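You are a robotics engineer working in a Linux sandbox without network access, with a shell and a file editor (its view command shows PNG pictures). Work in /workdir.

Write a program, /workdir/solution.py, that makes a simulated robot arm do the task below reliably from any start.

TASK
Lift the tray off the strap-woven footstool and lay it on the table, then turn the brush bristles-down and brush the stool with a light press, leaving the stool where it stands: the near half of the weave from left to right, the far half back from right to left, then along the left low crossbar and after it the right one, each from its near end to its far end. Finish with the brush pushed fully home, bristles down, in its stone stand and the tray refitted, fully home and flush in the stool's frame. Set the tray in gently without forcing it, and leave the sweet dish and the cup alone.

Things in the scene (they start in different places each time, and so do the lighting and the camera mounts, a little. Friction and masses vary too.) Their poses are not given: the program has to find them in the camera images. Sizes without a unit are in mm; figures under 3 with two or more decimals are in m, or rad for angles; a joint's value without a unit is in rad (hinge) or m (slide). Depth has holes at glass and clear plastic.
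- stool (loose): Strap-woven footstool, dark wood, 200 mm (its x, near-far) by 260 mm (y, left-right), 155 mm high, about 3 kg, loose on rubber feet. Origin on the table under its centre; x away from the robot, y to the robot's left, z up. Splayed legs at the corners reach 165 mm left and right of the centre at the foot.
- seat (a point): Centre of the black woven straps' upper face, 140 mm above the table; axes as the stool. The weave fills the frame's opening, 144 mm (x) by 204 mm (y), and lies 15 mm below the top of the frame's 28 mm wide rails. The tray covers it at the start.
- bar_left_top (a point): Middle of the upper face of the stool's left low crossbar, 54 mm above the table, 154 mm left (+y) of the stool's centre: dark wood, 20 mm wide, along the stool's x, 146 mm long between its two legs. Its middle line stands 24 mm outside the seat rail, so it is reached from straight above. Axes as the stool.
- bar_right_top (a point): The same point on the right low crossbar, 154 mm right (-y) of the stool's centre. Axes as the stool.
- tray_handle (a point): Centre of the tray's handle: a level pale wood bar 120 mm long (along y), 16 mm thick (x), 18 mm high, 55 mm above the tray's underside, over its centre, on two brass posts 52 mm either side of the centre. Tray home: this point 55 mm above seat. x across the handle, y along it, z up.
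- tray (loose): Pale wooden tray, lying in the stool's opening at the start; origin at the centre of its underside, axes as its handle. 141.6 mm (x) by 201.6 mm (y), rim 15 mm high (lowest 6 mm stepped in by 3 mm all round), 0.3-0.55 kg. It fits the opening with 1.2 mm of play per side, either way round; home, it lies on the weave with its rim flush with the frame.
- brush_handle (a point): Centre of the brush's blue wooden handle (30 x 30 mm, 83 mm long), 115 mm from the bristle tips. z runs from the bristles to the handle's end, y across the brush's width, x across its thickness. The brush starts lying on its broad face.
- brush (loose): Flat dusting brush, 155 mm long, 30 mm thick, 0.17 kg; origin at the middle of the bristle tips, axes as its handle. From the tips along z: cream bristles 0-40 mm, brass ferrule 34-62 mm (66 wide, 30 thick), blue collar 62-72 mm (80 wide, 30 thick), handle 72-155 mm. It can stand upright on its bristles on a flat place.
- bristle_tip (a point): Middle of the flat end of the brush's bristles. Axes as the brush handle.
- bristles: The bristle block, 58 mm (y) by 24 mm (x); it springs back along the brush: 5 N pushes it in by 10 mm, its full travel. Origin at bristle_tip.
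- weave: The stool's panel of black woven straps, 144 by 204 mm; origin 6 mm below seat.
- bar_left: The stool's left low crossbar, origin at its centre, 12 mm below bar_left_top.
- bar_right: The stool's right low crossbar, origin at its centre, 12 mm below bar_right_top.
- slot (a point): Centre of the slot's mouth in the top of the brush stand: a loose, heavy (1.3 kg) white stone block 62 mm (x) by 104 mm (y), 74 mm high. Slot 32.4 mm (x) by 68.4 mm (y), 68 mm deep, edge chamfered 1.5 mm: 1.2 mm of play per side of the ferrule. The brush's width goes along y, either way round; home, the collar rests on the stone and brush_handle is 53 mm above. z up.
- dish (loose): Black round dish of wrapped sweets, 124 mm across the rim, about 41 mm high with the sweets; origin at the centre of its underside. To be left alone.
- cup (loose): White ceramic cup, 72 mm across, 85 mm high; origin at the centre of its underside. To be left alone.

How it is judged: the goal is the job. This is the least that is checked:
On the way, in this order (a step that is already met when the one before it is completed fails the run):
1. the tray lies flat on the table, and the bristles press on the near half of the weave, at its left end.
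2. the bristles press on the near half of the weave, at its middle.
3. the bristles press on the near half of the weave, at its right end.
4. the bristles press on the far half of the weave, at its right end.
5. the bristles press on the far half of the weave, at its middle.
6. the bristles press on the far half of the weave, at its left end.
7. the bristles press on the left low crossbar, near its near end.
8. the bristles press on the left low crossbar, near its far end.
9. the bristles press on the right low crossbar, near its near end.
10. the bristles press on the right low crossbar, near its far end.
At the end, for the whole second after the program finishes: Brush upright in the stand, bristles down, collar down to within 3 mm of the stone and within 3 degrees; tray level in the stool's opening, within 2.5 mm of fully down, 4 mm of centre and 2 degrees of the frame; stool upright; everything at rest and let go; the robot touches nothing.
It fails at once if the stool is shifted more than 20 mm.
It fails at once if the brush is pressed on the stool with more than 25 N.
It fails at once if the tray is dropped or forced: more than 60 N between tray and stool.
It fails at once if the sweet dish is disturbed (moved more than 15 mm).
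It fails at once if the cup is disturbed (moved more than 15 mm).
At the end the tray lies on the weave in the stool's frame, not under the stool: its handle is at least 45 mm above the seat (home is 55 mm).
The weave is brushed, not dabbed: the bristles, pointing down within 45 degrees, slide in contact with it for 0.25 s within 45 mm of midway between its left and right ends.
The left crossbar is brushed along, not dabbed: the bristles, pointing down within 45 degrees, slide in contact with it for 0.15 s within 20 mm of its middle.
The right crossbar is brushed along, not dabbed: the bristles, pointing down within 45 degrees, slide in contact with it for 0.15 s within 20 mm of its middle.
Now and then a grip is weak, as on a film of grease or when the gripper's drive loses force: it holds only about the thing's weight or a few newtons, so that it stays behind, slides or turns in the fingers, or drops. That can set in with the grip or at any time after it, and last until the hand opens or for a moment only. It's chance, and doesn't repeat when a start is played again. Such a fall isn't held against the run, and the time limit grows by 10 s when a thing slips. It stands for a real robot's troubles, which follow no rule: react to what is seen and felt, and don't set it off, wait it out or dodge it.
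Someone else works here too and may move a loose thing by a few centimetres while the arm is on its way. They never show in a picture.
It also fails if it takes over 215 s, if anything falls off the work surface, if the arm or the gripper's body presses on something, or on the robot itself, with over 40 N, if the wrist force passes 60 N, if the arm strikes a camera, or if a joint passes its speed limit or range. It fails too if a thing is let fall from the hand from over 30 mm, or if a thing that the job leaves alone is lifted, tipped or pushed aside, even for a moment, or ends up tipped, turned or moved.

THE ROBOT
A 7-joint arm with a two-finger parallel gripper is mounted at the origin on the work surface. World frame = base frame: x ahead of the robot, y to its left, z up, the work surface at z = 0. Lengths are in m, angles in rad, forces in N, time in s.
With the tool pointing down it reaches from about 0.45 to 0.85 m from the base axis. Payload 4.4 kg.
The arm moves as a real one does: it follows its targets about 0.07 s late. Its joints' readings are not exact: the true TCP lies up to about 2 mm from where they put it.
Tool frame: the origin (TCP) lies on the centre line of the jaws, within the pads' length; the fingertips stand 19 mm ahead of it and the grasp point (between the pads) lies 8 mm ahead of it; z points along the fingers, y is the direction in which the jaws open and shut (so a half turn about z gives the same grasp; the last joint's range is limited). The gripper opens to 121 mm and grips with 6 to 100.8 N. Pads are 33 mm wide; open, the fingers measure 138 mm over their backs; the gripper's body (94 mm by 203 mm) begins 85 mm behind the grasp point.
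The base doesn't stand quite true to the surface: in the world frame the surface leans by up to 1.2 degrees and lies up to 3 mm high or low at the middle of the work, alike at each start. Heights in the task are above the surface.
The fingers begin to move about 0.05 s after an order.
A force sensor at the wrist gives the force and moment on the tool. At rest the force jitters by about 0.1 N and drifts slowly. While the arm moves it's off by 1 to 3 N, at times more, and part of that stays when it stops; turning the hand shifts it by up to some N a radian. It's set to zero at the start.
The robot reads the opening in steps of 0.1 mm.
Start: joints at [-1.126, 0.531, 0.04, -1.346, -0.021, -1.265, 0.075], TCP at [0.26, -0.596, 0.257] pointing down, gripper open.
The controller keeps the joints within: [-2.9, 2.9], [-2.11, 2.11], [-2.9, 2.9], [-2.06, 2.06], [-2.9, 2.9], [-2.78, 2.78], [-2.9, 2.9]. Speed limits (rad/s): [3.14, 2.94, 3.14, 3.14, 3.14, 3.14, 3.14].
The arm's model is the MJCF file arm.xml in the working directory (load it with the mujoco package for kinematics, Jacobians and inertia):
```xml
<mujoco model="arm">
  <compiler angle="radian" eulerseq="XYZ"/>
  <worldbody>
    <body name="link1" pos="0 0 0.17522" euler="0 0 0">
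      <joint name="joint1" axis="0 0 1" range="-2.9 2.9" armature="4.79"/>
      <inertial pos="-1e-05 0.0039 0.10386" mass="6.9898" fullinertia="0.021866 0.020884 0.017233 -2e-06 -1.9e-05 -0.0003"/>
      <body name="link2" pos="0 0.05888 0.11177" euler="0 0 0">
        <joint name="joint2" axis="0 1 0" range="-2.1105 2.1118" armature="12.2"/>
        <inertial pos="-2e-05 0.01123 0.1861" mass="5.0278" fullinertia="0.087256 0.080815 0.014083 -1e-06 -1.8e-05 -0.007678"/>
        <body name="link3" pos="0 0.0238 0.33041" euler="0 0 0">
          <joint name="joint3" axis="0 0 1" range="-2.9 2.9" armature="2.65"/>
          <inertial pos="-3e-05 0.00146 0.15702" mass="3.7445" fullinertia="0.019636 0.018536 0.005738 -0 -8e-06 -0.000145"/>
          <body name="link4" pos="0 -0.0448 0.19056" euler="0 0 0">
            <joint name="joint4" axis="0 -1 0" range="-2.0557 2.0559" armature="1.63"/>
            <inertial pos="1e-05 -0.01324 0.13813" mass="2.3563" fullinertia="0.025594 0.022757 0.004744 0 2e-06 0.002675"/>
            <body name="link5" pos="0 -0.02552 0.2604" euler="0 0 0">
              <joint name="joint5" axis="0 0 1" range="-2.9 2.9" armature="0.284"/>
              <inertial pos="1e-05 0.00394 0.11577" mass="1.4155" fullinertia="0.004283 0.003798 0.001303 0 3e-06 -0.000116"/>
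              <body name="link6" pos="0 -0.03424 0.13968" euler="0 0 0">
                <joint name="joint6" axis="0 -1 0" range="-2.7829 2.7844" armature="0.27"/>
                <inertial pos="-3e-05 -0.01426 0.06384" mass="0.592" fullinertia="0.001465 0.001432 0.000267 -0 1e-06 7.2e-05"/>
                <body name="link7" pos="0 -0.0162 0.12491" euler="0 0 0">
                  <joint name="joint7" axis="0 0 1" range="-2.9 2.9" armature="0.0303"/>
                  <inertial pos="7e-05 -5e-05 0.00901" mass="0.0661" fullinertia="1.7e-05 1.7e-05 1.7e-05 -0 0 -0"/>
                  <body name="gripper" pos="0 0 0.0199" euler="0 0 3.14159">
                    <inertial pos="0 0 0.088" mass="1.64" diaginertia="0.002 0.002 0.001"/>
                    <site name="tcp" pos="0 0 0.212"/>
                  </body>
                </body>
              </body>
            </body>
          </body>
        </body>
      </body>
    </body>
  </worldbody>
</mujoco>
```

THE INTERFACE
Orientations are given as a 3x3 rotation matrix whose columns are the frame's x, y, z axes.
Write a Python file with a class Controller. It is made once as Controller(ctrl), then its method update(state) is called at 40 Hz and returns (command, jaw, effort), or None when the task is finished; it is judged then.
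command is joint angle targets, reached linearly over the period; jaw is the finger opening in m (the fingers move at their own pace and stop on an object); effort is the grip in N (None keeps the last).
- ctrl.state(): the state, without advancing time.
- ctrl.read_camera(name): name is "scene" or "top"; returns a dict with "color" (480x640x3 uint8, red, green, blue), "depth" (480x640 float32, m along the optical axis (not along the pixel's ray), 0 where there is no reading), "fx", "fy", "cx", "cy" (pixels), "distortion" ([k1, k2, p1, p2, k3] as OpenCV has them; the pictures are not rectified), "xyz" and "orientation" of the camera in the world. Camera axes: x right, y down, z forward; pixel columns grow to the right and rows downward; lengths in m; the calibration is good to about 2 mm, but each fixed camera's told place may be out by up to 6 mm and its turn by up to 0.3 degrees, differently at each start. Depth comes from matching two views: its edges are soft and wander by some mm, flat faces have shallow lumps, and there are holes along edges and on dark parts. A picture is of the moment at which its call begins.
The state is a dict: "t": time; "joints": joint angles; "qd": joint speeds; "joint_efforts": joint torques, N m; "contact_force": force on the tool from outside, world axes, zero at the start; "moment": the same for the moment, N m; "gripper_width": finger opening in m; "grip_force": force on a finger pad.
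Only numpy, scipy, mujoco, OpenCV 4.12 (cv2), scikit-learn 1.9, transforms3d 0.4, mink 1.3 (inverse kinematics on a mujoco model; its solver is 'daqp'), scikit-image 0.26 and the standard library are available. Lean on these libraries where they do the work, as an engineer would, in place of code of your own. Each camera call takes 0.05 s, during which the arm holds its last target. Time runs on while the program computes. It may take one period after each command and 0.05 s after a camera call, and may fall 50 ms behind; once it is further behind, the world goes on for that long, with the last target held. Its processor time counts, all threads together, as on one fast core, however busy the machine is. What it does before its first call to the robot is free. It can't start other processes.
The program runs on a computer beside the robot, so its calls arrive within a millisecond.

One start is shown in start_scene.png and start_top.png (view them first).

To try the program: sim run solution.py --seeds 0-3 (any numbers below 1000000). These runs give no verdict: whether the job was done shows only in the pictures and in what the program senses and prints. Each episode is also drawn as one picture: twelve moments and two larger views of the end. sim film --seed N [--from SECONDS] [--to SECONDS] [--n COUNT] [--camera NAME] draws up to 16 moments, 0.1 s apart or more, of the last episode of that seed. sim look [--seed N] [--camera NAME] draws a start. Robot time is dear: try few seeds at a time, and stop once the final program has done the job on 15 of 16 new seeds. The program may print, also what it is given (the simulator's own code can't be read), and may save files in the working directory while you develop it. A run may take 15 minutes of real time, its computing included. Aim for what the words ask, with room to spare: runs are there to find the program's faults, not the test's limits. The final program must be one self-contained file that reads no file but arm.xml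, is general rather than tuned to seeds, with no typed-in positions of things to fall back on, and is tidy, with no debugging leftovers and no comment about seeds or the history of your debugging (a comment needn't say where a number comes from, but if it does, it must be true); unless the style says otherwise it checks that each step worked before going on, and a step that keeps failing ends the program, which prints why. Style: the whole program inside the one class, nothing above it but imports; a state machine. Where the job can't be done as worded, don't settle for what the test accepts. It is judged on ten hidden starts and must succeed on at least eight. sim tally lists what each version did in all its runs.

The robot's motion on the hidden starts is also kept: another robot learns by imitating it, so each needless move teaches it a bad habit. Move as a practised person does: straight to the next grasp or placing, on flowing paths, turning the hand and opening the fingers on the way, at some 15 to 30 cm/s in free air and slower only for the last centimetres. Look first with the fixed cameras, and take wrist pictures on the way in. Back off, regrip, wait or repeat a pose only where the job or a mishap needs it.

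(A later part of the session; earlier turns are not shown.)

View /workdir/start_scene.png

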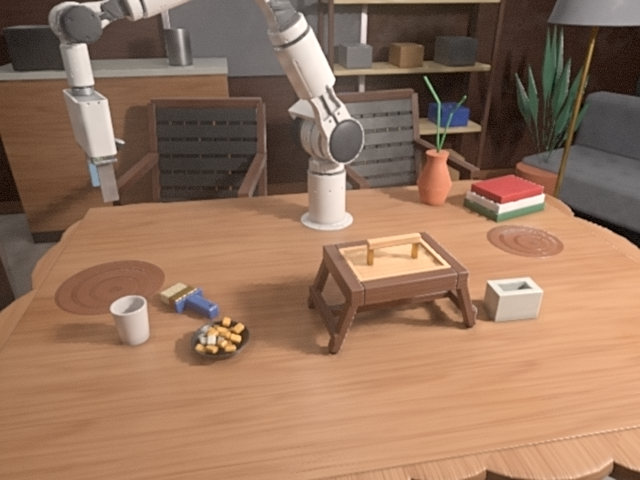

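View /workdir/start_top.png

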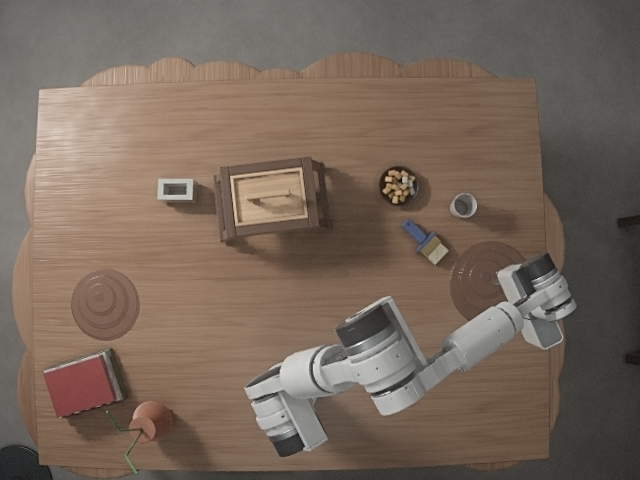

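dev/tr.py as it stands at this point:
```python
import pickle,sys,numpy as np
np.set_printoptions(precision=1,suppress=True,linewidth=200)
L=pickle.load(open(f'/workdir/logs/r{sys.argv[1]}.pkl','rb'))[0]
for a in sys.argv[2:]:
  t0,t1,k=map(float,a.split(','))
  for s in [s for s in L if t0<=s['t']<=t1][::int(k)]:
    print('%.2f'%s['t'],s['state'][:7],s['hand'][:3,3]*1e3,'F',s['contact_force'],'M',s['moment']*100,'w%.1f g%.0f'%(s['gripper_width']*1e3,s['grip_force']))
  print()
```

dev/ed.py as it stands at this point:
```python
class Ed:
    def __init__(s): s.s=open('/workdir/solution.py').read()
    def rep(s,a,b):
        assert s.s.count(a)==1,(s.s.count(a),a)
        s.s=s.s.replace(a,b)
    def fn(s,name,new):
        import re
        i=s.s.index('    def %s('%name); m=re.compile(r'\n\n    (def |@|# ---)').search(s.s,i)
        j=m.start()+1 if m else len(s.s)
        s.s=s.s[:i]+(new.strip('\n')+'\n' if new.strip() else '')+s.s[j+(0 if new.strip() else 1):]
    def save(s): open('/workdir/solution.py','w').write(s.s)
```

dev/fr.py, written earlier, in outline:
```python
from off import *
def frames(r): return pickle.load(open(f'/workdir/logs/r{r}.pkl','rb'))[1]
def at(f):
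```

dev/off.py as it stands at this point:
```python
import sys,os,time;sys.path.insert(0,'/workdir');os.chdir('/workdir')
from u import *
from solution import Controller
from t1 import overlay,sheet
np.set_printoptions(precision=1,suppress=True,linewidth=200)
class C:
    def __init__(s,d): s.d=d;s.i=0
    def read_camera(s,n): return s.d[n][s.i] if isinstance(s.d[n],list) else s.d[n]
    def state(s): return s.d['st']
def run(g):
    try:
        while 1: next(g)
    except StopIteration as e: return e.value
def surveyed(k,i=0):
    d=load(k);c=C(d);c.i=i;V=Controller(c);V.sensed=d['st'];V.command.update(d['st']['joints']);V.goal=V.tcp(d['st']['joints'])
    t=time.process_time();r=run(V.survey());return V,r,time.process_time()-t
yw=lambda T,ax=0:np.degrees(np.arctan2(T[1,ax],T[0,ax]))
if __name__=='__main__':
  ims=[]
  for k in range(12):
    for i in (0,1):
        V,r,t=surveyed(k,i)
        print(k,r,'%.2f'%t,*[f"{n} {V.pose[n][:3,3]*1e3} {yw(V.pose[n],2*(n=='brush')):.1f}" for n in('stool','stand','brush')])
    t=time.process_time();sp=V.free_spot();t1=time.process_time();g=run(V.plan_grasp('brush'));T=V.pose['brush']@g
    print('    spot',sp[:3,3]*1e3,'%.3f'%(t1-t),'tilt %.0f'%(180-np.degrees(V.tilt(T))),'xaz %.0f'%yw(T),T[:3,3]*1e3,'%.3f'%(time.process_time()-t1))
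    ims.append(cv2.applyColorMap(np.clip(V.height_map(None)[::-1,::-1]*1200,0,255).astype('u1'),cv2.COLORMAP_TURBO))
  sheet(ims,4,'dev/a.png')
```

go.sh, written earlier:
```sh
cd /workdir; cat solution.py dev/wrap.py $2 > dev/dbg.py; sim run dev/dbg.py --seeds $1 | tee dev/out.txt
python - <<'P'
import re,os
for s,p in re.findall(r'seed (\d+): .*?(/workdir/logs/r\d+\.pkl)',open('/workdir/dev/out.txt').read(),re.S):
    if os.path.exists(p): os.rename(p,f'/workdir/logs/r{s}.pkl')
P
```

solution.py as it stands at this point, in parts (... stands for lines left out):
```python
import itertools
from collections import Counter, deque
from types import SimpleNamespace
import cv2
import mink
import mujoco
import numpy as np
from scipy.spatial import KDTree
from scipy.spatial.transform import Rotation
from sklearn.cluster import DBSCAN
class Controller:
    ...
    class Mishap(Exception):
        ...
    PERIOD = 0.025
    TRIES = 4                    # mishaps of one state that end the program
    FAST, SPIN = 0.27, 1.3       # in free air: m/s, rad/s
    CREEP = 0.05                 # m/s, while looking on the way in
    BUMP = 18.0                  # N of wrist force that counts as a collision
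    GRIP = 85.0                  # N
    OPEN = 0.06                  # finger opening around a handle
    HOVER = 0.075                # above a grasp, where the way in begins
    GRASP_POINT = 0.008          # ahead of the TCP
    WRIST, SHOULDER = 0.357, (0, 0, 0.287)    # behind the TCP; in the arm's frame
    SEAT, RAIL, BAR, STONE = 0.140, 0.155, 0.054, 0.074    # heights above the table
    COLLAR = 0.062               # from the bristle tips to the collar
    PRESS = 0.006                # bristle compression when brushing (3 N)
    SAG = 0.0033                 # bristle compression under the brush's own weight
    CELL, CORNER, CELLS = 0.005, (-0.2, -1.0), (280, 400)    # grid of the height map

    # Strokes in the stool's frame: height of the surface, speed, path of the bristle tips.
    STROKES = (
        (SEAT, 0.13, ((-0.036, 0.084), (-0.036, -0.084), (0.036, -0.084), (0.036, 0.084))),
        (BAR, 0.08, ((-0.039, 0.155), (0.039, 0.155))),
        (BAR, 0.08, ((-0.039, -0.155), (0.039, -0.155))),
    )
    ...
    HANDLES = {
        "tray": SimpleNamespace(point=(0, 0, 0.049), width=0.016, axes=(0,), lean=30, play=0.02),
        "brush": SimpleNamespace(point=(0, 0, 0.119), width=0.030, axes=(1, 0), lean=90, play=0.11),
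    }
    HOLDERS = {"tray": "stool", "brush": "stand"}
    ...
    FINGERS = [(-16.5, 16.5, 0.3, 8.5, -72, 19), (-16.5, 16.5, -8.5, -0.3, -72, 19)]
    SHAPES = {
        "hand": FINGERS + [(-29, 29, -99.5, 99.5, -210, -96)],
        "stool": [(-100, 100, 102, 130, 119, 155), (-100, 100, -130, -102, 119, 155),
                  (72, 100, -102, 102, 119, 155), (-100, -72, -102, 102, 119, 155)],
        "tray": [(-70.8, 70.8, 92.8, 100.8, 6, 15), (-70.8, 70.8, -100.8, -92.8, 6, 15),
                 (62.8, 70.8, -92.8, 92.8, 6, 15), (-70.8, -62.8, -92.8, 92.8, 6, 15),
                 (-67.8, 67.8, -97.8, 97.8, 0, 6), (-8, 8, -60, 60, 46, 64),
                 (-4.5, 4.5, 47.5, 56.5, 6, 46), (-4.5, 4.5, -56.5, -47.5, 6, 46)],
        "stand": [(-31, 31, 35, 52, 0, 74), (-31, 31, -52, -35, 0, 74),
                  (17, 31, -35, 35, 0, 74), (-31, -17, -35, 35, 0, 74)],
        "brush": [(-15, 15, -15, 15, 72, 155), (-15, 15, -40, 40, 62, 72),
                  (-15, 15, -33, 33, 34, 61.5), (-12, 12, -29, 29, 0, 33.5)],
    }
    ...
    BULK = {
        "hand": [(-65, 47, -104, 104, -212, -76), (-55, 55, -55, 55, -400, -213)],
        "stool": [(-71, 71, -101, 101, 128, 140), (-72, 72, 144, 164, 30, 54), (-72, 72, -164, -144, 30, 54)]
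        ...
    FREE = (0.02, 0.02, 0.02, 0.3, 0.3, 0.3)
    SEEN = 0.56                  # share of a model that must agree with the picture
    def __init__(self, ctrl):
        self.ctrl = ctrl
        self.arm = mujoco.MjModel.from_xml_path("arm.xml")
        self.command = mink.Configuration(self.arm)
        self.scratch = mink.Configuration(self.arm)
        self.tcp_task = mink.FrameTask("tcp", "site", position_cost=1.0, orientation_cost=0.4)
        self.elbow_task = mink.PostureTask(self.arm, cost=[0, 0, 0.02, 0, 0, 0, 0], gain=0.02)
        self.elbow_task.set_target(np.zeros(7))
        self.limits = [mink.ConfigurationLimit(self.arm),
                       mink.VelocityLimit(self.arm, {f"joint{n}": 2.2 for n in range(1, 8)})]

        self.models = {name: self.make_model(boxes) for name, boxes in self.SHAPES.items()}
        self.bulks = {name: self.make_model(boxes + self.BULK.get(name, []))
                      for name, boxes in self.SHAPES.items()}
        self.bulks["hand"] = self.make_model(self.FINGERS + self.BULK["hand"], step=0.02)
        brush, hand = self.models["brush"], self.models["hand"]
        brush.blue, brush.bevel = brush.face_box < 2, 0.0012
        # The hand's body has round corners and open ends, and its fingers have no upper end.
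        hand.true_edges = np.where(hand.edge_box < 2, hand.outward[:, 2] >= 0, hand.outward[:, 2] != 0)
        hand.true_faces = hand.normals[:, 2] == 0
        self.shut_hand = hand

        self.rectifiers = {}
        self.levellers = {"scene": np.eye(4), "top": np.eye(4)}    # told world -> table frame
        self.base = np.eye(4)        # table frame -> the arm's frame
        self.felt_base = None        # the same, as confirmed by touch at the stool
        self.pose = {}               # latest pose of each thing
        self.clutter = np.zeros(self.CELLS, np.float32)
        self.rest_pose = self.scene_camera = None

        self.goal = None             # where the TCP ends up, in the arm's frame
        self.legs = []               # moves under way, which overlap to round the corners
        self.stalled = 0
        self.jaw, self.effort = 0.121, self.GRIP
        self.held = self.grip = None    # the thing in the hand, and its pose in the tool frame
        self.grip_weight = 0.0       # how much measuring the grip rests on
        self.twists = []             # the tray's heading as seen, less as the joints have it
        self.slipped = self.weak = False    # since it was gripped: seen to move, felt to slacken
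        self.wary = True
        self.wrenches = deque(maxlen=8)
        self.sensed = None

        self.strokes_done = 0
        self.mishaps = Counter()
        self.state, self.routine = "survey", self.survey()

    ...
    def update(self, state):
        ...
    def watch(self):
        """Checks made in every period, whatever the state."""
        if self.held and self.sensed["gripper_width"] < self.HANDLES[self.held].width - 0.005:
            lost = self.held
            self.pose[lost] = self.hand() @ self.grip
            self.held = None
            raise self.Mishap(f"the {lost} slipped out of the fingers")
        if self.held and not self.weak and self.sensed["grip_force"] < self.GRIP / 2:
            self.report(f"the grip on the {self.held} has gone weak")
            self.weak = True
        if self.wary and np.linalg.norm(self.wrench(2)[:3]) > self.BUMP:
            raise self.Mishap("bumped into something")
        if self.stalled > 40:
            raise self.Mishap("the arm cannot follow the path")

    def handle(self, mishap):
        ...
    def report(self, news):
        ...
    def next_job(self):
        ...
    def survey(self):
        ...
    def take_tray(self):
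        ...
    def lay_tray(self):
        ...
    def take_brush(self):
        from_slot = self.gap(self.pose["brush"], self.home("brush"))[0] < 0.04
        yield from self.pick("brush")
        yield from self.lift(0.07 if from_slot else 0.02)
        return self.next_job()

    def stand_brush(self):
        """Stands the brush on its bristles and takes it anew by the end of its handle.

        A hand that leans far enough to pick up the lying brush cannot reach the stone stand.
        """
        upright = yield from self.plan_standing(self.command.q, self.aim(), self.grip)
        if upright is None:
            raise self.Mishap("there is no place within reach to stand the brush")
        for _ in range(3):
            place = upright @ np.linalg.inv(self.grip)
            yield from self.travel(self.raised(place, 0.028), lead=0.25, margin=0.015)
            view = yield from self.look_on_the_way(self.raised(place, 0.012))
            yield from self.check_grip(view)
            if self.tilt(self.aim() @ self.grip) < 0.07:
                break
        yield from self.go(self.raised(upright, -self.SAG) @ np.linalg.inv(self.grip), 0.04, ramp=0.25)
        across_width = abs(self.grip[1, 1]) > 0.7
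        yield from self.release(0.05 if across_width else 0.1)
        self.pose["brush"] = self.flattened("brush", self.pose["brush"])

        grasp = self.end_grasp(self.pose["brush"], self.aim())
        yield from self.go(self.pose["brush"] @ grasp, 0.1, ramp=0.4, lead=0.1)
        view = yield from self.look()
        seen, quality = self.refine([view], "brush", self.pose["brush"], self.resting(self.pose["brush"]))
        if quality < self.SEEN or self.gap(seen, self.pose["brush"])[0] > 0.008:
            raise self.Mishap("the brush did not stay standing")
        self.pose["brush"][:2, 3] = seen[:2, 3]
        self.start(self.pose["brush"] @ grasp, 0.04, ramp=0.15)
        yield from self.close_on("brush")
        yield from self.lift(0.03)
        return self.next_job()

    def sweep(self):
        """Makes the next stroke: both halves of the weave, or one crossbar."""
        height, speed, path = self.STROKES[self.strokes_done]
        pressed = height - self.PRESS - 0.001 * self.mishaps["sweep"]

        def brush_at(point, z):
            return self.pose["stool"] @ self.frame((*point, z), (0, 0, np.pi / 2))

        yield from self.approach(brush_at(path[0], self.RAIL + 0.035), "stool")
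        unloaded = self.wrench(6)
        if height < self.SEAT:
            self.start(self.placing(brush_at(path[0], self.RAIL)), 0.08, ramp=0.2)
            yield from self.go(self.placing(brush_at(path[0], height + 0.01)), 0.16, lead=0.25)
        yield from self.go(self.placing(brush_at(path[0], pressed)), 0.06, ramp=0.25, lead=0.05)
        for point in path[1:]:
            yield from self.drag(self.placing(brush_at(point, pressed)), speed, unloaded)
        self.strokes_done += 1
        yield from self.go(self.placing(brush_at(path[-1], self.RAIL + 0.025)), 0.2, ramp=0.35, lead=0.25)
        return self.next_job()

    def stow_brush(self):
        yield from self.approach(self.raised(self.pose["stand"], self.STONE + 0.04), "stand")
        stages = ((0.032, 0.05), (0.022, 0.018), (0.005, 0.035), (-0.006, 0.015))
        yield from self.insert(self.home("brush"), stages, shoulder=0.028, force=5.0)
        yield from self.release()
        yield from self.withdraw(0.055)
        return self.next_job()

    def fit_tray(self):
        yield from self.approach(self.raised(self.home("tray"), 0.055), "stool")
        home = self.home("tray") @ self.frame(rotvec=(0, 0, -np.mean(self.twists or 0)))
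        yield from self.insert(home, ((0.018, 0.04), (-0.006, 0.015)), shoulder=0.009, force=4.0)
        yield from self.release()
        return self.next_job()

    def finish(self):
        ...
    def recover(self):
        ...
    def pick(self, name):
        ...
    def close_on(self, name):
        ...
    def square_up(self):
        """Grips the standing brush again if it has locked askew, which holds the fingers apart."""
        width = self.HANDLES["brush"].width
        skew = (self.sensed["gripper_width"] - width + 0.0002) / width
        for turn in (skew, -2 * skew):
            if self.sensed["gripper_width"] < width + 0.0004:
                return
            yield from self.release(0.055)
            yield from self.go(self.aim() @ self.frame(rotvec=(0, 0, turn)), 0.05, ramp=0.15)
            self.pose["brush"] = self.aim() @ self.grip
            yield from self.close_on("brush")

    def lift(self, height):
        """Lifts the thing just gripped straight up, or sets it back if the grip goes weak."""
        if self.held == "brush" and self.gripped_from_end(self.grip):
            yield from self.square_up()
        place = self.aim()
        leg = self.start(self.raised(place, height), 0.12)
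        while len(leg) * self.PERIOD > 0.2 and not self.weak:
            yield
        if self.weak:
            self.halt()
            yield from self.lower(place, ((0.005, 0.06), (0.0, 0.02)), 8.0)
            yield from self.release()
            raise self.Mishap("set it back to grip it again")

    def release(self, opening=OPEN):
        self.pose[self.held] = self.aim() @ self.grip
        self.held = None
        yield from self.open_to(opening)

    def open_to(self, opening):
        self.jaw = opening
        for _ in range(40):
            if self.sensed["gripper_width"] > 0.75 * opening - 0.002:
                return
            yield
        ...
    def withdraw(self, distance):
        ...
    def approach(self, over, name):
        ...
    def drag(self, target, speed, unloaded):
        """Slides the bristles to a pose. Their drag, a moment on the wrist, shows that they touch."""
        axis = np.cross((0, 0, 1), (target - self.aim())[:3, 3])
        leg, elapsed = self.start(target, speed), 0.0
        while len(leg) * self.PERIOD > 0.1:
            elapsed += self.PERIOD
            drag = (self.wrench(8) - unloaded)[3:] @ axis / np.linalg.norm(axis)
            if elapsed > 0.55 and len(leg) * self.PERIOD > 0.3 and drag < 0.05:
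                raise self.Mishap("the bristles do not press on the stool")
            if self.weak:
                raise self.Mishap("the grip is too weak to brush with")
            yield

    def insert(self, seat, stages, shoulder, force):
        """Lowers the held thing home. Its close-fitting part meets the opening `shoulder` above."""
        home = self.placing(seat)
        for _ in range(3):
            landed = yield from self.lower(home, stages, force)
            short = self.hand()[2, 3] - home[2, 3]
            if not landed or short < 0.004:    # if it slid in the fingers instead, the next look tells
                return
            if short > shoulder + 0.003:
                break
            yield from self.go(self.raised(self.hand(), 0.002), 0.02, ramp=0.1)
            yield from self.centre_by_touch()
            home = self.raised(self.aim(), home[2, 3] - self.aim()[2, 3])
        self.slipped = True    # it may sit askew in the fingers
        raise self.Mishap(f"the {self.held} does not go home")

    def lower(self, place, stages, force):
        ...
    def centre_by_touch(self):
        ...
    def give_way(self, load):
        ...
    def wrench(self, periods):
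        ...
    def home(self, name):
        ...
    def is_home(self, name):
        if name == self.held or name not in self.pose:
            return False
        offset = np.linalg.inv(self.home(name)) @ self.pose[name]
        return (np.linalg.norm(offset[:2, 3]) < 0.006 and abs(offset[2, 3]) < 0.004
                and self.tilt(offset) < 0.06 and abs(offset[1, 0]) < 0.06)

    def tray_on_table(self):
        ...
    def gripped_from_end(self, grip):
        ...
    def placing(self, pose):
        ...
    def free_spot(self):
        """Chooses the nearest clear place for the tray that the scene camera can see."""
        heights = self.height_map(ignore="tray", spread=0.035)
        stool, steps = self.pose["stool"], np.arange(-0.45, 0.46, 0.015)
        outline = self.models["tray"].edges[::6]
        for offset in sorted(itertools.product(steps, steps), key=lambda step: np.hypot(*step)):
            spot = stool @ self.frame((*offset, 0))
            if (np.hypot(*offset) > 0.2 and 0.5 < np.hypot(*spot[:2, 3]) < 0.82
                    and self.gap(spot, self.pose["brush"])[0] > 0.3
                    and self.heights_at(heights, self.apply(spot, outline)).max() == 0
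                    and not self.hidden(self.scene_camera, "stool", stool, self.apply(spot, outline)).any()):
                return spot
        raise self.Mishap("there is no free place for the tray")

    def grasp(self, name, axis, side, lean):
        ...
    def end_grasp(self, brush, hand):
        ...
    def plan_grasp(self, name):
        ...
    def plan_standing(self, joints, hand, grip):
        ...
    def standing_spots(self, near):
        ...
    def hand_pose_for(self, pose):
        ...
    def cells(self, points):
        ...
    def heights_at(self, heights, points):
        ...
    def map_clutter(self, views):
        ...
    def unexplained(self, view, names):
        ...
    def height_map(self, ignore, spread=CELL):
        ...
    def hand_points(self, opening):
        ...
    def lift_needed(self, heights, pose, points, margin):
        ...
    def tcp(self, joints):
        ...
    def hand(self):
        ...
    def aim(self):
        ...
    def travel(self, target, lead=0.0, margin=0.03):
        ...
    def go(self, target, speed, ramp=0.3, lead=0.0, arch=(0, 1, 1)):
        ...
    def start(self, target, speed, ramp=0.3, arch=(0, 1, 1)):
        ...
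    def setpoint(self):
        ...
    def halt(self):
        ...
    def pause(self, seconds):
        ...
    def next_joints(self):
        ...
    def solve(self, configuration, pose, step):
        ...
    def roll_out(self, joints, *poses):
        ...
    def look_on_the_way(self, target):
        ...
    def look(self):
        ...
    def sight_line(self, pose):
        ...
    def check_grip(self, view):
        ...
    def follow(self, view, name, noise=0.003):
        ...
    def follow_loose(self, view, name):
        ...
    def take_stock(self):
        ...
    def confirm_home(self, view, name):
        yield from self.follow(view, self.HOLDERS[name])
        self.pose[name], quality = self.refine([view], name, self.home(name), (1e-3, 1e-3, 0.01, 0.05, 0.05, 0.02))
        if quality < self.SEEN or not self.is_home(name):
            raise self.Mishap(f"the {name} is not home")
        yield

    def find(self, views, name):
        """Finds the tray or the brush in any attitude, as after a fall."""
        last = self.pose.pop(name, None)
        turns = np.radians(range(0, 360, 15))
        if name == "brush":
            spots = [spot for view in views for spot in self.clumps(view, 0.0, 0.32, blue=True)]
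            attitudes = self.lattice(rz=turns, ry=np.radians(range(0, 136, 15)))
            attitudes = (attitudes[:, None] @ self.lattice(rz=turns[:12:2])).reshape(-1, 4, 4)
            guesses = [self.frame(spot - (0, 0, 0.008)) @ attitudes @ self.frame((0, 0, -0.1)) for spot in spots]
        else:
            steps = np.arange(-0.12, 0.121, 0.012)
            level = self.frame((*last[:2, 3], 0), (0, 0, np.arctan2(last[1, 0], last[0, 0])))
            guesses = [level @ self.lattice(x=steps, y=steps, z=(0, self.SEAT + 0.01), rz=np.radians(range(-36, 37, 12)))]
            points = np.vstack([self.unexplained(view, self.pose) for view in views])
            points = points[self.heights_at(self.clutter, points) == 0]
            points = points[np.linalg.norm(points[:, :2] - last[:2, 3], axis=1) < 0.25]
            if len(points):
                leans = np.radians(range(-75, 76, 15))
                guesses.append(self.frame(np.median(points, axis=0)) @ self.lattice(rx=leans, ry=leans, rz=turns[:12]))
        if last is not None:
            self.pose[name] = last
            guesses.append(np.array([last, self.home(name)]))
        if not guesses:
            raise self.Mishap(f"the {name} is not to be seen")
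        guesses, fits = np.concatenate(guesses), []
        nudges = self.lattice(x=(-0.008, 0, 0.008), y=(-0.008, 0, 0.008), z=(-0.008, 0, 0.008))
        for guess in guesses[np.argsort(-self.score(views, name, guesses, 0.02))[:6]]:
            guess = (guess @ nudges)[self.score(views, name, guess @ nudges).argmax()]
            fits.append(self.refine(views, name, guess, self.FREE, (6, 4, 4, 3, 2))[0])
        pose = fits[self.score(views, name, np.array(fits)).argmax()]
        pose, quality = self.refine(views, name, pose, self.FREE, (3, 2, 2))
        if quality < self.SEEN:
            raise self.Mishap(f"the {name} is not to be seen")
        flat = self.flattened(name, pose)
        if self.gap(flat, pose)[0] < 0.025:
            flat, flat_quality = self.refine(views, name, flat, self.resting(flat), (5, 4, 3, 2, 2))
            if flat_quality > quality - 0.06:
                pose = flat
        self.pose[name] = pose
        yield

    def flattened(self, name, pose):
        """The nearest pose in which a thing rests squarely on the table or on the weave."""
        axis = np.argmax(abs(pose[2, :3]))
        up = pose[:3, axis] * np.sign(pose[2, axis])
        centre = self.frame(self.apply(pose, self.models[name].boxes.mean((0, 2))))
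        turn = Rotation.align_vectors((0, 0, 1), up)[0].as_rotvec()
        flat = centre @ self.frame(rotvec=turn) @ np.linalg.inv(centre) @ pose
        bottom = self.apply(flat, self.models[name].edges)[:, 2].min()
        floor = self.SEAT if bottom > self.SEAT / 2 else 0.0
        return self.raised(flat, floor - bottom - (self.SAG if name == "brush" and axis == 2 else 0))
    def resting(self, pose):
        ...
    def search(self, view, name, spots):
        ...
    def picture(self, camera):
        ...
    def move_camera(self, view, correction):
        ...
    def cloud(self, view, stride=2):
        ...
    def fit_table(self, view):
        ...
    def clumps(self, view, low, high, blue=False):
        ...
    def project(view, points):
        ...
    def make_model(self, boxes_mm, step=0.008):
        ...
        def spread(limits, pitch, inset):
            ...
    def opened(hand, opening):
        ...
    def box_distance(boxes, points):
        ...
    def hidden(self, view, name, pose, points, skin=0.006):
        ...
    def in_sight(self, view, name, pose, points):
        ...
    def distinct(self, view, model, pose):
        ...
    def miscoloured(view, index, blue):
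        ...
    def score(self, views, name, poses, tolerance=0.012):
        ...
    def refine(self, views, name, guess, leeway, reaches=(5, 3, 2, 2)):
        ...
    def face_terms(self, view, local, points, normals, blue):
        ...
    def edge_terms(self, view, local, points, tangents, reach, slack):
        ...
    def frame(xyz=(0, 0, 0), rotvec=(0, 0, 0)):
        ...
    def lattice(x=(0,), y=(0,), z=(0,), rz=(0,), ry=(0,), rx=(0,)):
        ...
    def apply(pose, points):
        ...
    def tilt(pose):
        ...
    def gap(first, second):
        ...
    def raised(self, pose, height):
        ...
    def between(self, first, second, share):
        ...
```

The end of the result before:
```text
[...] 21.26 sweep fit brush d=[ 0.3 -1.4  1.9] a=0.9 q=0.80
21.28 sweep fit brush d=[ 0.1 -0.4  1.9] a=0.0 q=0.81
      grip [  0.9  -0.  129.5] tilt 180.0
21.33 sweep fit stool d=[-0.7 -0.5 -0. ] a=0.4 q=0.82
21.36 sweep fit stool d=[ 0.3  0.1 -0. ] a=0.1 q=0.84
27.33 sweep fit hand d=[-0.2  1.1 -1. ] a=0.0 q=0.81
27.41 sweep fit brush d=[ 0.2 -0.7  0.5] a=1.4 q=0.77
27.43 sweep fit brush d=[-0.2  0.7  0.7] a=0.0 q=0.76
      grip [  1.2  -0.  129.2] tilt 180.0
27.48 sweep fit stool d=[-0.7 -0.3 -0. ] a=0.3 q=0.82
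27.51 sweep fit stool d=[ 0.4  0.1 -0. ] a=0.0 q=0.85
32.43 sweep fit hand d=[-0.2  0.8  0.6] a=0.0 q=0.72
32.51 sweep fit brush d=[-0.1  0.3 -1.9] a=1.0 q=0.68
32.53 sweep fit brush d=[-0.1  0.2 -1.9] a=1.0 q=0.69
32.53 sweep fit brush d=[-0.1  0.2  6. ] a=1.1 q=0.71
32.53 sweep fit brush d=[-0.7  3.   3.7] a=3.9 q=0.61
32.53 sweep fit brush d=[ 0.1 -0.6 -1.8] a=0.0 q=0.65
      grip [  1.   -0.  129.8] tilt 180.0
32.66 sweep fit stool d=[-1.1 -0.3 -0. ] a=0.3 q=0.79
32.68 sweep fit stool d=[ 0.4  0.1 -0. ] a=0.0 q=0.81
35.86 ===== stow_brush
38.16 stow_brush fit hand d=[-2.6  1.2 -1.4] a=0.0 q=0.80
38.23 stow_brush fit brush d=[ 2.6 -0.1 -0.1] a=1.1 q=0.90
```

```bash
cd /workdir/dev && python tr.py 1 23.6,25.8,4 28.4,30.4,6 33.4,35.5,3; python - <<'E'
import pickle,numpy as np
for r in (0,1,2,4,5,6):
    L=pickle.load(open(f'/workdir/logs/r{r}.pkl','rb'))[0]
    S=[s for s in L if s['state']=='sweep']
    z=np.array([s['hand'][2,3] for s in S]);F=np.array([s['contact_force'][2] for s in S])
    m=np.r_[False,abs(np.diff(z))<2e-4]&((abs(z-.263)<.004)|(abs(z-.178)<.004))
    idx=np.nonzero(m)[0];groups=np.split(idx,np.nonzero(np.diff(idx)>20)[0]+1)
    print(r,[(round(z[g].mean()*1e3,1),round(np.median(F[g]),1),round(F[g].max(),1)) for g in groups if len(g)>15],'free',round(np.median(F[z>.29]),1))
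E
```

```text
23.61 sweep [529.  -36.2 263.4] F [-1.5  2.7  3.9] M [34.4  5.4  2.1] w29.8 g70
23.71 sweep [530.7 -44.5 263.3] F [-0.9  2.   2.9] M [27.1  1.9  1.5] w29.8 g70
23.81 sweep [531.1 -46.  263.3] F [-2.9  2.8  3.1] M [17.5 41.   3.1] w29.8 g70
23.91 sweep [535.1 -45.2 264.1] F [-4.4  2.1  2.9] M [-4.6 51.2  3.5] w29.8 g70
24.01 sweep [546.  -42.8 264.4] F [-2.2  3.9  2.9] M [-1.  40.3  3.6] w29.8 g70
24.11 sweep [558.3 -39.8 263.5] F [-2.6  2.2  3.3] M [-1.6 36.6  3.5] w29.8 g70
24.21 sweep [570.1 -37.  263. ] F [-2.8  1.7  4.4] M [-2.4 37.3  2.7] w29.8 g70
24.31 sweep [581.8 -34.3 263. ] F [-1.1  1.1  4. ] M [-2.1 37.5  3.8] w29.8 g70
24.41 sweep [593.1 -31.8 262.9] F [-1.5  2.7  3. ] M [-1.5 29.8  3.6] w29.8 g70
24.51 sweep [600.4 -30.1 262.7] F [-1.6  2.1  8.9] M [-7.7 68.9  3.2] w29.8 g70
24.61 sweep [601.9 -29.4 262.8] F [-2.1  0.6  4.8] M [-43.2  28.3   3.4] w29.8 g70
24.71 sweep [601.2 -25.3 262.8] F [-0.3  1.2  3.2] M [-46.  -18.3   2.8] w29.8 g70
24.81 sweep [598.4 -14.6 263. ] F [0.1 1.5 2.8] M [-35.  -13.7   3. ] w29.8 g70
24.91 sweep [595.1  -1.1 263.5] F [-1.   1.3  2.2] M [-29.2  -7.2   2.8] w29.8 g70
25.01 sweep [592.2  12.3 263.7] F [-0.1  0.6  2.8] M [-29.2  -5.9   2.9] w29.8 g70
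25.11 sweep [589.3  24.9 263.7] F [-0.1  1.2  4.2] M [-29.3  -5.8   2.4] w29.8 g70
25.21 sweep [586.6  37.2 263.6] F [-1.   1.3  3.6] M [-29.9  -6.5   3.6] w29.8 g70
25.31 sweep [583.8  49.4 263.5] F [-0.8  0.8  3.5] M [-32.3  -6.4   2.8] w29.8 g70
25.41 sweep [581.1  61.7 263.5] F [-0.6  1.2  3.6] M [-32.1  -6.5   3.4] w29.8 g70
25.51 sweep [578.3  73.9 263.5] F [-0.8  1.8  1.3] M [-32.1  -6.8   3.3] w29.8 g70
25.61 sweep [575.6  86.3 263.5] F [-0.6  1.6  3.1] M [-32.3  -6.1   2.7] w29.8 g70
25.71 sweep [572.8  98.8 263.5] F [-0.1  0.1  2.4] M [-32.4  -6.4   2.9] w29.8 g70

28.41 sweep [476.2 186.6 188. ] F [-1.3  1.8 -2.5] M [4.  0.5 2.8] w29.8 g70
28.56 sweep [476.6 187.1 181.3] F [-1.5  1.4  0.8] M [-10.3  15.6   3. ] w29.8 g70
28.71 sweep [476.6 187.2 177.5] F [-1.4  1.7  2. ] M [-24.4   4.7   3.2] w29.8 g70
28.86 sweep [477.9 188.  177.4] F [-2.9  1.9  3. ] M [-15.9  46.4   3.4] w29.8 g70
29.01 sweep [487.6 190.8 177.5] F [-1.2  3.1  3.1] M [-5.2 37.7  2.2] w29.8 g70
29.16 sweep [499.1 193.  176.9] F [-2.5  2.7  2.4] M [-6.4 36.7  2.3] w29.8 g70
29.31 sweep [510.3 195.  177. ] F [-3.2  1.8  3.1] M [-4.6 34.7  3.7] w29.8 g70
29.46 sweep [521.5 197.3 177.1] F [-2.1  2.4  3. ] M [-6.2 35.3  2. ] w29.8 g70
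29.61 sweep [532.6 200.  177.2] F [-1.1  2.1  2.6] M [-6.4 36.   1.7] w29.8 g70
29.76 sweep [543.7 202.5 177.1] F [-2.8  2.4  2.9] M [-6.4 34.4  2.5] w29.8 g70
29.91 sweep [551.9 204.2 176.7] F [-1.3  2.1  2.7] M [-3.6 26.9  2.6] w29.8 g70
30.06 sweep [552.5 204.4 178.4] F [-0.3  3.1  1.1] M [ 14.3 -28.1   2.8] w29.8 g70
30.21 sweep [551.3 204.  195.7] F [-2.   3.  -3.8] M [2.5 2.6 2.2] w29.8 g70
30.36 sweep [552.  204.6 225.2] F [ 0.4  2.8 -1.6] M [ 5.2 -1.4  1.2] w29.8 g70

33.41 sweep [ 543.1 -114.7  204.5] F [-1.9  3.1 -3.6] M [ 3.9 -1.6  2.5] w29.8 g70
33.48 sweep [ 543.2 -114.6  195.7] F [-0.7  3.4 -2.5] M [ 15.  -41.1   0.1] w29.8 g70
33.56 sweep [ 543.4 -114.5  190.2] F [-1.6  3.9 -2.6] M [  9.5 -24.8   1.5] w29.8 g70
33.63 sweep [ 543.5 -114.4  186.4] F [-1.1  2.4  0.2] M [7.4 0.4 1.9] w29.8 g70
33.71 sweep [ 543.5 -114.4  183.1] F [-1.3  4.   1.1] M [ 4.4 20.4  1.8] w29.8 g70
33.78 sweep [ 543.5 -114.4  179.9] F [-1.7  2.6  1.9] M [ 2.1 24.6  2.4] w29.8 g70
33.86 sweep [ 543.5 -114.4  178.2] F [-2.   2.8  2.9] M [ 1.4 25.   3.7] w29.8 g70
33.93 sweep [ 543.5 -114.5  178. ] F [-2.4  2.8  3.7] M [15.5 30.9  4. ] w29.8 g70
34.01 sweep [ 544.3 -114.6  178. ] F [-3.3  2.2  3.1] M [ 5.9 50.6  2.5] w29.8 g70
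34.08 sweep [ 547.5 -114.5  178.2] F [-3.7  2.2  2.9] M [-4.  53.1  2.4] w29.8 g70
34.16 sweep [ 552.9 -113.7  178.3] F [-3.3  2.   3.1] M [-4.7 45.6  3.7] w29.8 g70
34.23 sweep [ 558.9 -112.3  177.9] F [-3.5  1.4  7. ] M [-8.1 66.1  3.4] w29.8 g70
34.31 sweep [ 564.5 -111.1  177.9] F [-4.3  1.5  7.8] M [-9.7 74.3  3.1] w29.8 g70
34.38 sweep [ 570.2 -109.8  177.9] F [-4.1  1.1  6.8] M [-8.7 72.   3.7] w29.8 g70
34.46 sweep [ 575.7 -108.6  177.9] F [-3.4  2.3  7.2] M [-9.  73.1  3.2] w29.8 g70
34.53 sweep [ 581.3 -107.3  177.9] F [-2.8  2.7  7.8] M [-8.3 72.1  2.7] w29.8 g70
34.61 sweep [ 586.9 -106.   177.9] F [-3.8  2.1  7.9] M [-8.4 71.5  3. ] w29.8 g70
34.68 sweep [ 592.5 -104.8  177.9] F [-3.2  1.2  7.8] M [-8.7 72.1  3.3] w29.8 g70
34.76 sweep [ 598.1 -103.5  177.9] F [-4.1  0.3  7.1] M [-9.3 72.   3.4] w29.8 g70
34.83 sweep [ 603.6 -102.3  177.9] F [-3.9  1.5  7. ] M [-7.7 71.   2.5] w29.8 g70
34.91 sweep [ 609.2 -101.1  177.9] F [-2.7  1.3  7.4] M [-8.1 71.9  3.8] w29.8 g70
34.98 sweep [614.5 -99.9 177.9] F [-3.6  1.4 10. ] M [-9.3 80.8  3.1] w29.8 g70
35.06 sweep [618.4 -99.1 177.8] F [-3.2  1.9 11.8] M [-10.9 100.    3.4] w29.8 g70
35.13 sweep [620.1 -98.7 177.8] F [-3.5  1.9 10.6] M [-13.1  88.3   3.9] w29.8 g70
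35.21 sweep [620.2 -98.6 178.2] F [-1.6  1.9  2.2] M [-14.1  -5.8   3.1] w29.8 g70
35.28 sweep [620.  -98.4 181.8] F [-0.6  2.  -0.8] M [ -0.3 -33.2   2.4] w29.8 g70
35.36 sweep [619.  -98.  191.2] F [-1.8  3.8 -4.5] M [6.2 2.7 3. ] w29.8 g70
35.43 sweep [619.  -97.8 204.9] F [-0.8  4.3 -0.5] M [5.4 0.5 3.1] w29.8 g70

0 [(np.float64(263.2), np.float64(1.4), np.float64(3.0)), (np.float64(176.9), np.float64(1.3), np.float64(3.3)), (np.float64(177.4), np.float64(1.0), np.float64(2.1))] free -1.4
1 [(np.float64(263.4), np.float64(3.2), np.float64(10.3)), (np.float64(177.1), np.float64(2.6), np.float64(3.6)), (np.float64(177.9), np.float64(7.2), np.float64(12.7))] free -1.3
2 [(np.float64(262.7), np.float64(1.9), np.float64(3.9)), (np.float64(176.8), np.float64(1.8), np.float64(2.9)), (np.float64(176.5), np.float64(1.3), np.float64(2.8))] free -1.5
4 [(np.float64(264.3), np.float64(1.2), np.float64(3.4)), (np.float64(178.0), np.float64(1.4), np.float64(3.1)), (np.float64(174.4), np.float64(1.8), np.float64(3.3))] free -1.2
5 [(np.float64(263.5), np.float64(2.1), np.float64(3.9)), (np.float64(177.0), np.float64(2.1), np.float64(3.0)), (np.float64(177.5), np.float64(2.3), np.float64(4.7))] free -1.3
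6 [(np.float64(262.8), np.float64(1.3), np.float64(3.4)), (np.float64(176.7), np.float64(1.3), np.float64(2.8)), (np.float64(176.8), np.float64(1.2), np.float64(2.7))] free -1.3
```

```bash
cd /workdir/dev && python - <<'E'
from ed import Ed
e=Ed()
e.rep("PRESS = 0.006                # bristle compression when brushing (3 N)","PRESS = 0.005                # bristle compression when brushing (2.5 N)")
e.rep("""        self.slipped = self.weak = False    # since it was gripped: seen to move, felt to slacken
        self.wary = True
""","""        self.slipped = False         # it has been seen to move in the fingers
        self.weak = False            # the fingers press with far less than was ordered
        self.wary = True             # a bump is a mishap, except while backing away from one
""")
e.rep("""        if self.held and not self.weak and self.sensed["grip_force"] < self.GRIP / 2:
            self.report(f"the grip on the {self.held} has gone weak")
            self.weak = True
""","""        weak = self.held is not None and self.sensed["grip_force"] < self.GRIP / 2
        if weak and not self.weak:
            self.report(f"the grip on the {self.held} has gone weak")
        self.weak = weak
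""")
e.rep("yield from self.lift(0.07 if from_slot else 0.02)","yield from self.lift(0.085 if from_slot else 0.025)")
e.rep("""        yield from self.close_on("brush")
        yield from self.lift(0.03)""","""        yield from self.close_on("brush")
        yield from self.lift(0.04)""")
e.rep("""        yield from self.go(self.placing(brush_at(path[0], pressed)), 0.06, ramp=0.25, lead=0.05)
        for point in path[1:]:
""","""        touchdown = self.start(self.placing(brush_at(path[0], pressed)), 0.06, ramp=0.25)
        while len(touchdown) > 2:
            self.press_lightly(unloaded)
            yield
        for point in path[1:]:
""")
e.rep("stages = ((0.032, 0.05), (0.022, 0.018), (0.005, 0.035), (-0.006, 0.015))","stages = ((0.032, 0.05), (0.022, 0.018), (0.005, 0.035), (-0.009, 0.015))")
e.rep("""shoulder=0.028, force=5.0)
        yield from self.release()
""","""shoulder=0.028, force=5.0)
        yield from self.release()
        self.pose["brush"] = self.home("brush")
""")
e.rep("""((0.018, 0.04), (-0.006, 0.015)), shoulder=0.009, force=4.0)
        yield from self.release()
""","""((0.018, 0.04), (-0.009, 0.015)), shoulder=0.009, force=4.0)
        yield from self.release()
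        self.pose["tray"] = self.home("tray")
""")
e.rep("if not landed or short < 0.004:    # if it slid in the fingers instead, the next look tells","if not landed or short < min(shoulder / 2, 0.008):    # a later look confirms it")
e.fn("lift",'''
    def lift(self, height):
        """Lifts the thing just gripped; if the grip goes weak, sets it back and grips it again."""
        name = self.held
        for _ in range(self.TRIES):
            if name == "brush" and self.gripped_from_end(self.grip):
                yield from self.square_up()
            place = self.aim()
            leg = self.start(self.raised(place, height), 0.12)
            while len(leg) * self.PERIOD > 0.27 and not self.weak:
                yield
            if not self.weak:
                return
            self.halt()
            yield from self.lower(place, ((0.005, 0.06), (0.0, 0.02)), 8.0)
            yield from self.pause(0.15)
            yield from self.release(self.HANDLES[name].width + 0.02)
            yield from self.close_on(name)
        raise self.Mishap(f"the grip on the {name} stays weak")
''')
e.rep("""        axis = np.cross((0, 0, 1), (target - self.aim())[:3, 3])
""","""        target[2, 3] = self.aim()[2, 3]
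        axis = np.cross((0, 0, 1), (target - self.aim())[:3, 3])
""")
e.rep("""                raise self.Mishap("the grip is too weak to brush with")
            yield
""",'''                raise self.Mishap("the grip is too weak to brush with")
            self.press_lightly(unloaded)
            yield

    def press_lightly(self, unloaded):
        """Rises a little when the bristles are near the end of their travel."""
        self.goal[2, 3] += np.clip(0.0001 * ((self.wrench(3) - unloaded)[2] - 4.5), 0, 0.0005)
''')
e.rep("""        \"\"\"Chooses the nearest clear place for the tray that the scene camera can see.\"\"\"""","""        \"\"\"The nearest clear place for the tray, in view and with room for the hand beside the stool.\"\"\"""")
e.rep("np.hypot(*offset) > 0.2 and 0.5 < np.hypot(*spot[:2, 3]) < 0.82","np.hypot(*offset) > 0.25 and 0.5 < np.hypot(*spot[:2, 3]) < 0.84")
e.rep("""        if quality < self.SEEN or not self.is_home(name):
            raise self.Mishap(f"the {name} is not home")""","""        if quality < self.SEEN + 0.06 or not self.is_home(name):
            raise self.Mishap(f"the {name} is not home")""")
e.fn("find",'''
    def find(self, views, name):
        """Finds the tray or the brush in any attitude, as after a fall."""
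        likely = [self.pose[name], self.home(name)] if name in self.pose else []
        fits = [self.refine(views, name, guess, self.FREE) for guess in likely]
        if not fits or fits[0][1] < self.SEEN + 0.2 or self.gap(fits[0][0], likely[0])[0] > 0.008:
            guesses = self.brush_guesses(views) if name == "brush" else self.tray_guesses(views)
            nudges = self.lattice(x=(-0.008, 0, 0.008), y=(-0.008, 0, 0.008), z=(-0.008, 0, 0.008))
            for guess in guesses[np.argsort(-self.score(views, name, guesses, 0.02))[:6]]:
                guess = (guess @ nudges)[self.score(views, name, guess @ nudges).argmax()]
                fits.append(self.refine(views, name, guess, self.FREE, (6, 4, 4, 3, 2)))
        if fits:
            pose = max(fits, key=lambda fit: fit[1] + self.score(views, name, fit[0][None])[0])[0]
            pose, quality = self.refine(views, name, pose, self.FREE, (3, 2, 2))
        if not fits or quality < self.SEEN:
            raise self.Mishap(f"the {name} is not to be seen")
        self.pose[name], flat = pose, self.flattened(name, pose)
        if self.gap(flat, pose)[0] < 0.025 and not self.is_home(name):
            flat, flat_quality = self.refine(views, name, flat, self.resting(flat), (5, 4, 3, 2, 2))
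            if flat_quality > quality - 0.06:
                self.pose[name] = flat
        yield

    def brush_guesses(self, views):
        """Poses of the brush with its handle at anything blue."""
        spots = [spot for view in views for spot in self.clumps(view, 0.0, 0.32, blue=True)]
        turns = np.radians(range(0, 360, 15))
        attitudes = self.lattice(rz=turns, ry=np.radians(range(0, 136, 15)))
        attitudes = (attitudes[:, None] @ self.lattice(rz=turns[:12:2])).reshape(-1, 4, 4)
        return np.reshape([self.frame(spot - (0, 0, 0.008)) @ attitudes @ self.frame((0, 0, -0.1))
                           for spot in spots], (-1, 4, 4))

    def tray_guesses(self, views):
        """Poses of the tray around its last place: level, or leaning where something new stands."""
        last, steps = self.pose["tray"], np.arange(-0.12, 0.121, 0.012)
        level = self.frame((*last[:2, 3], 0), (0, 0, np.arctan2(last[1, 0], last[0, 0])))
        guesses = level @ self.lattice(x=steps, y=steps, z=(0, self.SEAT + 0.01), rz=np.radians(range(-36, 37, 12)))
        points = np.vstack([self.unexplained(view, set(self.pose) - {"tray"}) for view in views])
        points = points[self.heights_at(self.clutter, points) == 0]
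        points = points[np.linalg.norm(points[:, :2] - last[:2, 3], axis=1) < 0.25]
        if not len(points):
            return guesses
        leans = np.radians(range(-75, 76, 15))
        leaning = self.lattice(rx=leans, ry=leans, rz=np.radians(range(0, 180, 15)))
        return np.concatenate([guesses, self.frame(np.median(points, axis=0)) @ leaning])
''')
e.save()
E
cat > o16.py <<'E'
from fr import *
for r in (0,4,6):
    F=frames(r)
    for f,g in zip(F[2:],F[3:]):
        if g['n']!='top': continue
        V=at(f);v=run(V.look());V.ctrl.d['top']=g['raw'];vs=[v,V.picture('top')]
        for n in ('tray','brush'):
            old=V.pose[n];t=time.process_time()
            try: run(V.find(vs,n));print(r,round(f['st']['t'],1),n,V.pose[n][:3,3]*1e3,'moved %.0f'%(V.gap(old,V.pose[n])[0]*1e3),'home',V.is_home(n),'%.2f'%(time.process_time()-t))
            except V.Mishap as m: print(r,n,m)
    V.clumps=lambda *a,**k:[]
    V.pose['brush']=V.frame((.5,.5,.1)); run(V.find(vs,'brush')) if r else 0;print(V.is_home('brush'))
E
OMP_NUM_THREADS=1 python o16.py;OMP_NUM_THREADS=1 python off.py | awk 'NR%3!=1'
```

```text
0 6.4 tray [550.5 -23.9 139.5] moved 2 home True 0.06
0 6.4 brush [ 354.3 -426.2   15. ] moved 3 home False 0.05
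False
4 57.6 tray [786.2 -46.3  -0. ] moved 1 home False 0.09
4 57.6 brush [601.6 326.   11.5] moved 4 home True 0.81
4 62.8 tray [786.3 -46.7   0. ] moved 1 home False 0.11
4 62.8 brush [601.1 326.4  11. ] moved 4 home True 0.38
4 65.5 tray [786.3 -46.7   0. ] moved 7 home False 1.19
4 65.5 brush [601.  326.4  11.2] moved 4 home True 0.25
4 68.2 tray [786.3 -46.7   0. ] moved 1 home False 0.15
4 68.2 brush [601.4 326.5  11.1] moved 4 home True 0.30
True
6 16.3 tray [766.2 -31.5  -0. ] moved 0 home False 0.10
6 16.3 brush [ 373.2 -440.3   15. ] moved 50 home False 0.38
6 27.1 tray [766.3 -31.5  -0. ] moved 0 home False 0.11
6 27.1 brush [ 457.7 -355.7   -3.3] moved 1 home False 0.05
6 53.6 tray [766.2 -31.5  -0. ] moved 0 home False 0.10
6 53.6 brush [ 593.5 -339.1    8.6] moved 5 home True 0.03
6 57.5 tray [766.2 -31.5  -0. ] moved 0 home False 0.10
6 57.5 brush [ 595.2 -339.     9. ] moved 3 home True 0.03
True
0 take_tray 0.45 stool [551.1 -23.2   0. ] -14.1 stand [ 633.  -324.7   -0. ] -15.1 brush [ 355.2 -425.2   15. ] 29.0
    spot [802.1  -8.9  -0. ] 0.038 tilt 30 xaz -151 [ 466.2 -363.6   28.7] 0.037
1 take_tray 0.44 stool [548.   45.4   0. ] 12.9 stand [603.6 331.   -0. ] -3.1 brush [ 360.9 -473.1   15. ] 43.3
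    spot [798.7  25.7  -0. ] 0.038 tilt 40 xaz 43 [ 456.1 -383.3   29.2] 0.040
2 take_tray 0.44 stool [564.1  26.4   0. ] -6.1 stand [ 617.9 -327.9    0. ] 16.2 brush [ 329.2 -424.    15. ] 34.5
    spot [794.7 -73.8  -0. ] 0.039 tilt 40 xaz 34 [ 437.1 -349.9   29.2] 0.042
3 take_tray 0.59 stool [530.7 -17.9   0. ] -11.7 stand [ 636.  -316.3   -0. ] 6.3 brush [ 338.5 -437.4   15. ] 33.4
    spot [780.9   6.9  -0. ] 0.039 tilt 40 xaz 33 [ 447.8 -365.4   29.2] 0.041
4 take_tray 0.63 stool [526.9 -27.6   0. ] 2.6 stand [607.6 318.2  -0. ] 20.5 brush [ 371.6 -470.6   15. ] 43.9
    spot [770.  -91.7  -0. ] 0.038 tilt 40 xaz 44 [ 465.9 -379.8   29.2] 0.039
5 take_tray 0.46 stool [565.2   1.1   0. ] -11.9 stand [604.8 328.4  -0. ] -6.0 brush [ 373.3 -446.2   15. ] 42.3
    spot [ 784.5 -121.9   -0. ] 0.038 tilt 40 xaz 42 [ 470.1 -358.2   29.2] 0.038
6 take_tray 0.43 stool [541.3 -17.9   0. ] -3.4 stand [ 597.4 -336.8    0. ] 13.2 brush [ 361.1 -472.3   15. ] 52.7
    spot [ 776.5 -106.8    0. ] 0.037 tilt 20 xaz -127 [ 437.7 -371.9   34.8] 0.037
7 take_tray 0.84 stool [549.7  42.9   0. ] -8.0 stand [598.3 315.8  -0. ] 2.0 brush [ 372.  -447.9   15. ] 37.5
    spot [776.9 -65.   -0. ] 0.038 tilt 40 xaz -142 [ 475.8 -368.1   29.2] 0.038
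8 take_tray 0.43 stool [539.7  47.6   0. ] 8.4 stand [600.4 299.2  -0. ] -3.5 brush [ 333.5 -452.7   15. ] 36.5
    spot [788.1   8.5  -0. ] 0.038 tilt 40 xaz -143 [ 438.7 -374.8   29.2] 0.037
9 take_tray 0.43 stool [561.3 -19.3   0. ] 8.0 stand [ 607.9 -315.4    0. ] 13.6 brush [ 322.1 -451.    15. ] 31.1
    spot [809.5 -60.   -0. ] 0.038 tilt 40 xaz -149 [ 434.1 -383.3   29.2] 0.037
10 take_tray 0.43 stool [524.5  -6.7   0. ] -13.1 stand [611.7 298.6  -0. ] 13.1 brush [ 380.  -447.9   15. ] 43.3
    spot [ 741.3 -134.1   -0. ] 0.039 tilt 40 xaz 43 [ 475.2 -358.1   29.2] 0.040
11 take_tray 0.58 stool [574.8 -25.5   0. ] -10.0 stand [620.7 329.5  -0. ] 20.5 brush [ 357.7 -417.9   15. ] 38.6
    spot [ 798.1 -141.    -0. ] 0.039 tilt 30 xaz -141 [ 456.8 -338.6   28.7] 0.038
```

```bash
cd /workdir/dev && python - <<'E'
from ed import Ed
e=Ed()
e.rep("""        for offset in sorted(itertools.product(steps, steps), key=lambda step: np.hypot(*step)):""",
"""        offsets = itertools.product(steps, steps)
        for offset in sorted(offsets, key=lambda step: (max(map(abs, step)) < 0.25, np.hypot(*step))):""")
e.rep("np.hypot(*offset) > 0.25 and","np.hypot(*offset) > 0.2 and")
e.rep("The nearest clear place for the tray, in view and with room for the hand beside the stool.","The nearest clear place in view for the tray, if possible with room to spare for the hand.")
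e.rep("abs(offset[2, 3]) < 0.004\n","-0.007 < offset[2, 3] < 0.004\n")
e.save()
E
OMP_NUM_THREADS=1 python off.py | grep spot; awk 'length>120{print FILENAME": "FNR": "length}' ../solution.py; bash go.sh 12-15
```

```text
    spot [798.4 -85.2  -0. ] 0.014 tilt 30 xaz -151 [ 466.2 -363.6   28.7] 0.039
    spot [796.6 102.2  -0. ] 0.016 tilt 40 xaz 43 [ 456.1 -383.3   29.2] 0.039
    spot [817.7  -0.9  -0. ] 0.015 tilt 40 xaz 34 [ 437.1 -349.9   29.2] 0.040
    spot [780.4 -69.6  -0. ] 0.016 tilt 40 xaz 33 [ 447.8 -365.4   29.2] 0.039
    spot [781.6 -16.1  -0. ] 0.014 tilt 40 xaz 44 [ 465.9 -379.8   29.2] 0.041
    spot [814.7 -51.6  -0. ] 0.016 tilt 40 xaz 42 [ 470.1 -358.2   29.2] 0.038
    spot [795.9 -32.9   0. ] 0.015 tilt 20 xaz -127 [ 437.7 -371.9   34.8] 0.040
    spot [802.2   7.2  -0. ] 0.016 tilt 40 xaz -142 [ 475.8 -368.1   29.2] 0.038
    spot [791.9  84.9  -0. ] 0.014 tilt 40 xaz -143 [ 438.7 -374.8   29.2] 0.041
    spot [813.8  16.3  -0. ] 0.031 tilt 40 xaz -149 [ 434.1 -383.3   29.2] 0.061
    spot [772.9 -64.4  -0. ] 0.015 tilt 40 xaz 43 [ 475.2 -358.1   29.2] 0.042
    spot [825.9 -69.7  -0. ] 0.016 tilt 30 xaz -141 [ 456.8 -338.6   28.7] 0.037
../solution.py: 1210: 121
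seed 12: ran (57.9 s, 0.5 s of it while the program computed)
  peaks (forces smoothed over 0.04 s; joint_speed as a share of its limit): {'wrist_N': 10.61, 'joint_speed': 0.51}
  printed:
    /workdir/logs/r5054202.pkl
    56.5 s, finish: the job is done
seed 13: ran (91.38 s, 0.53 s of it while the program computed)
  peaks (forces smoothed over 0.04 s; joint_speed as a share of its limit): {'wrist_N': 10.45, 'joint_speed': 0.53}; upsets: ['brush was moved 32 mm at 1.2 s']
  printed:
    /workdir/logs/r4708890.pkl
    60.1 s, stow_brush: the brush does not go home
    90.0 s, finish: the job is done
seed 14: ran (102.99 s, 0.67 s of it while the program computed)
  peaks (forces smoothed over 0.04 s; joint_speed as a share of its limit): {'wrist_N': 11.64, 'joint_speed': 0.52}
  printed:
    /workdir/logs/r6305941.pkl
    55.4 s, stow_brush: the brush does not go home
    60.0 s, stow_brush: the grip on the brush has gone weak
    78.3 s, stow_brush: the brush does not go home
    101.6 s, finish: the job is done
seed 15: ran (52.38 s, 0.46 s of it while the program computed)
  peaks (forces smoothed over 0.04 s; joint_speed as a share of its limit): {'wrist_N': 10.33, 'joint_speed': 0.55}
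  printed:
    /workdir/logs/r11358007.pkl
    51.1 s, finish: the job is done
seed 12 drawn, picture: /workdir/pics/film_31_12.png
seed 13 drawn, picture: /workdir/pics/film_31_13.png
seed 14 drawn, picture: /workdir/pics/film_31_14.png
seed 15 drawn, picture: /workdir/pics/film_31_15.png
4 run
```

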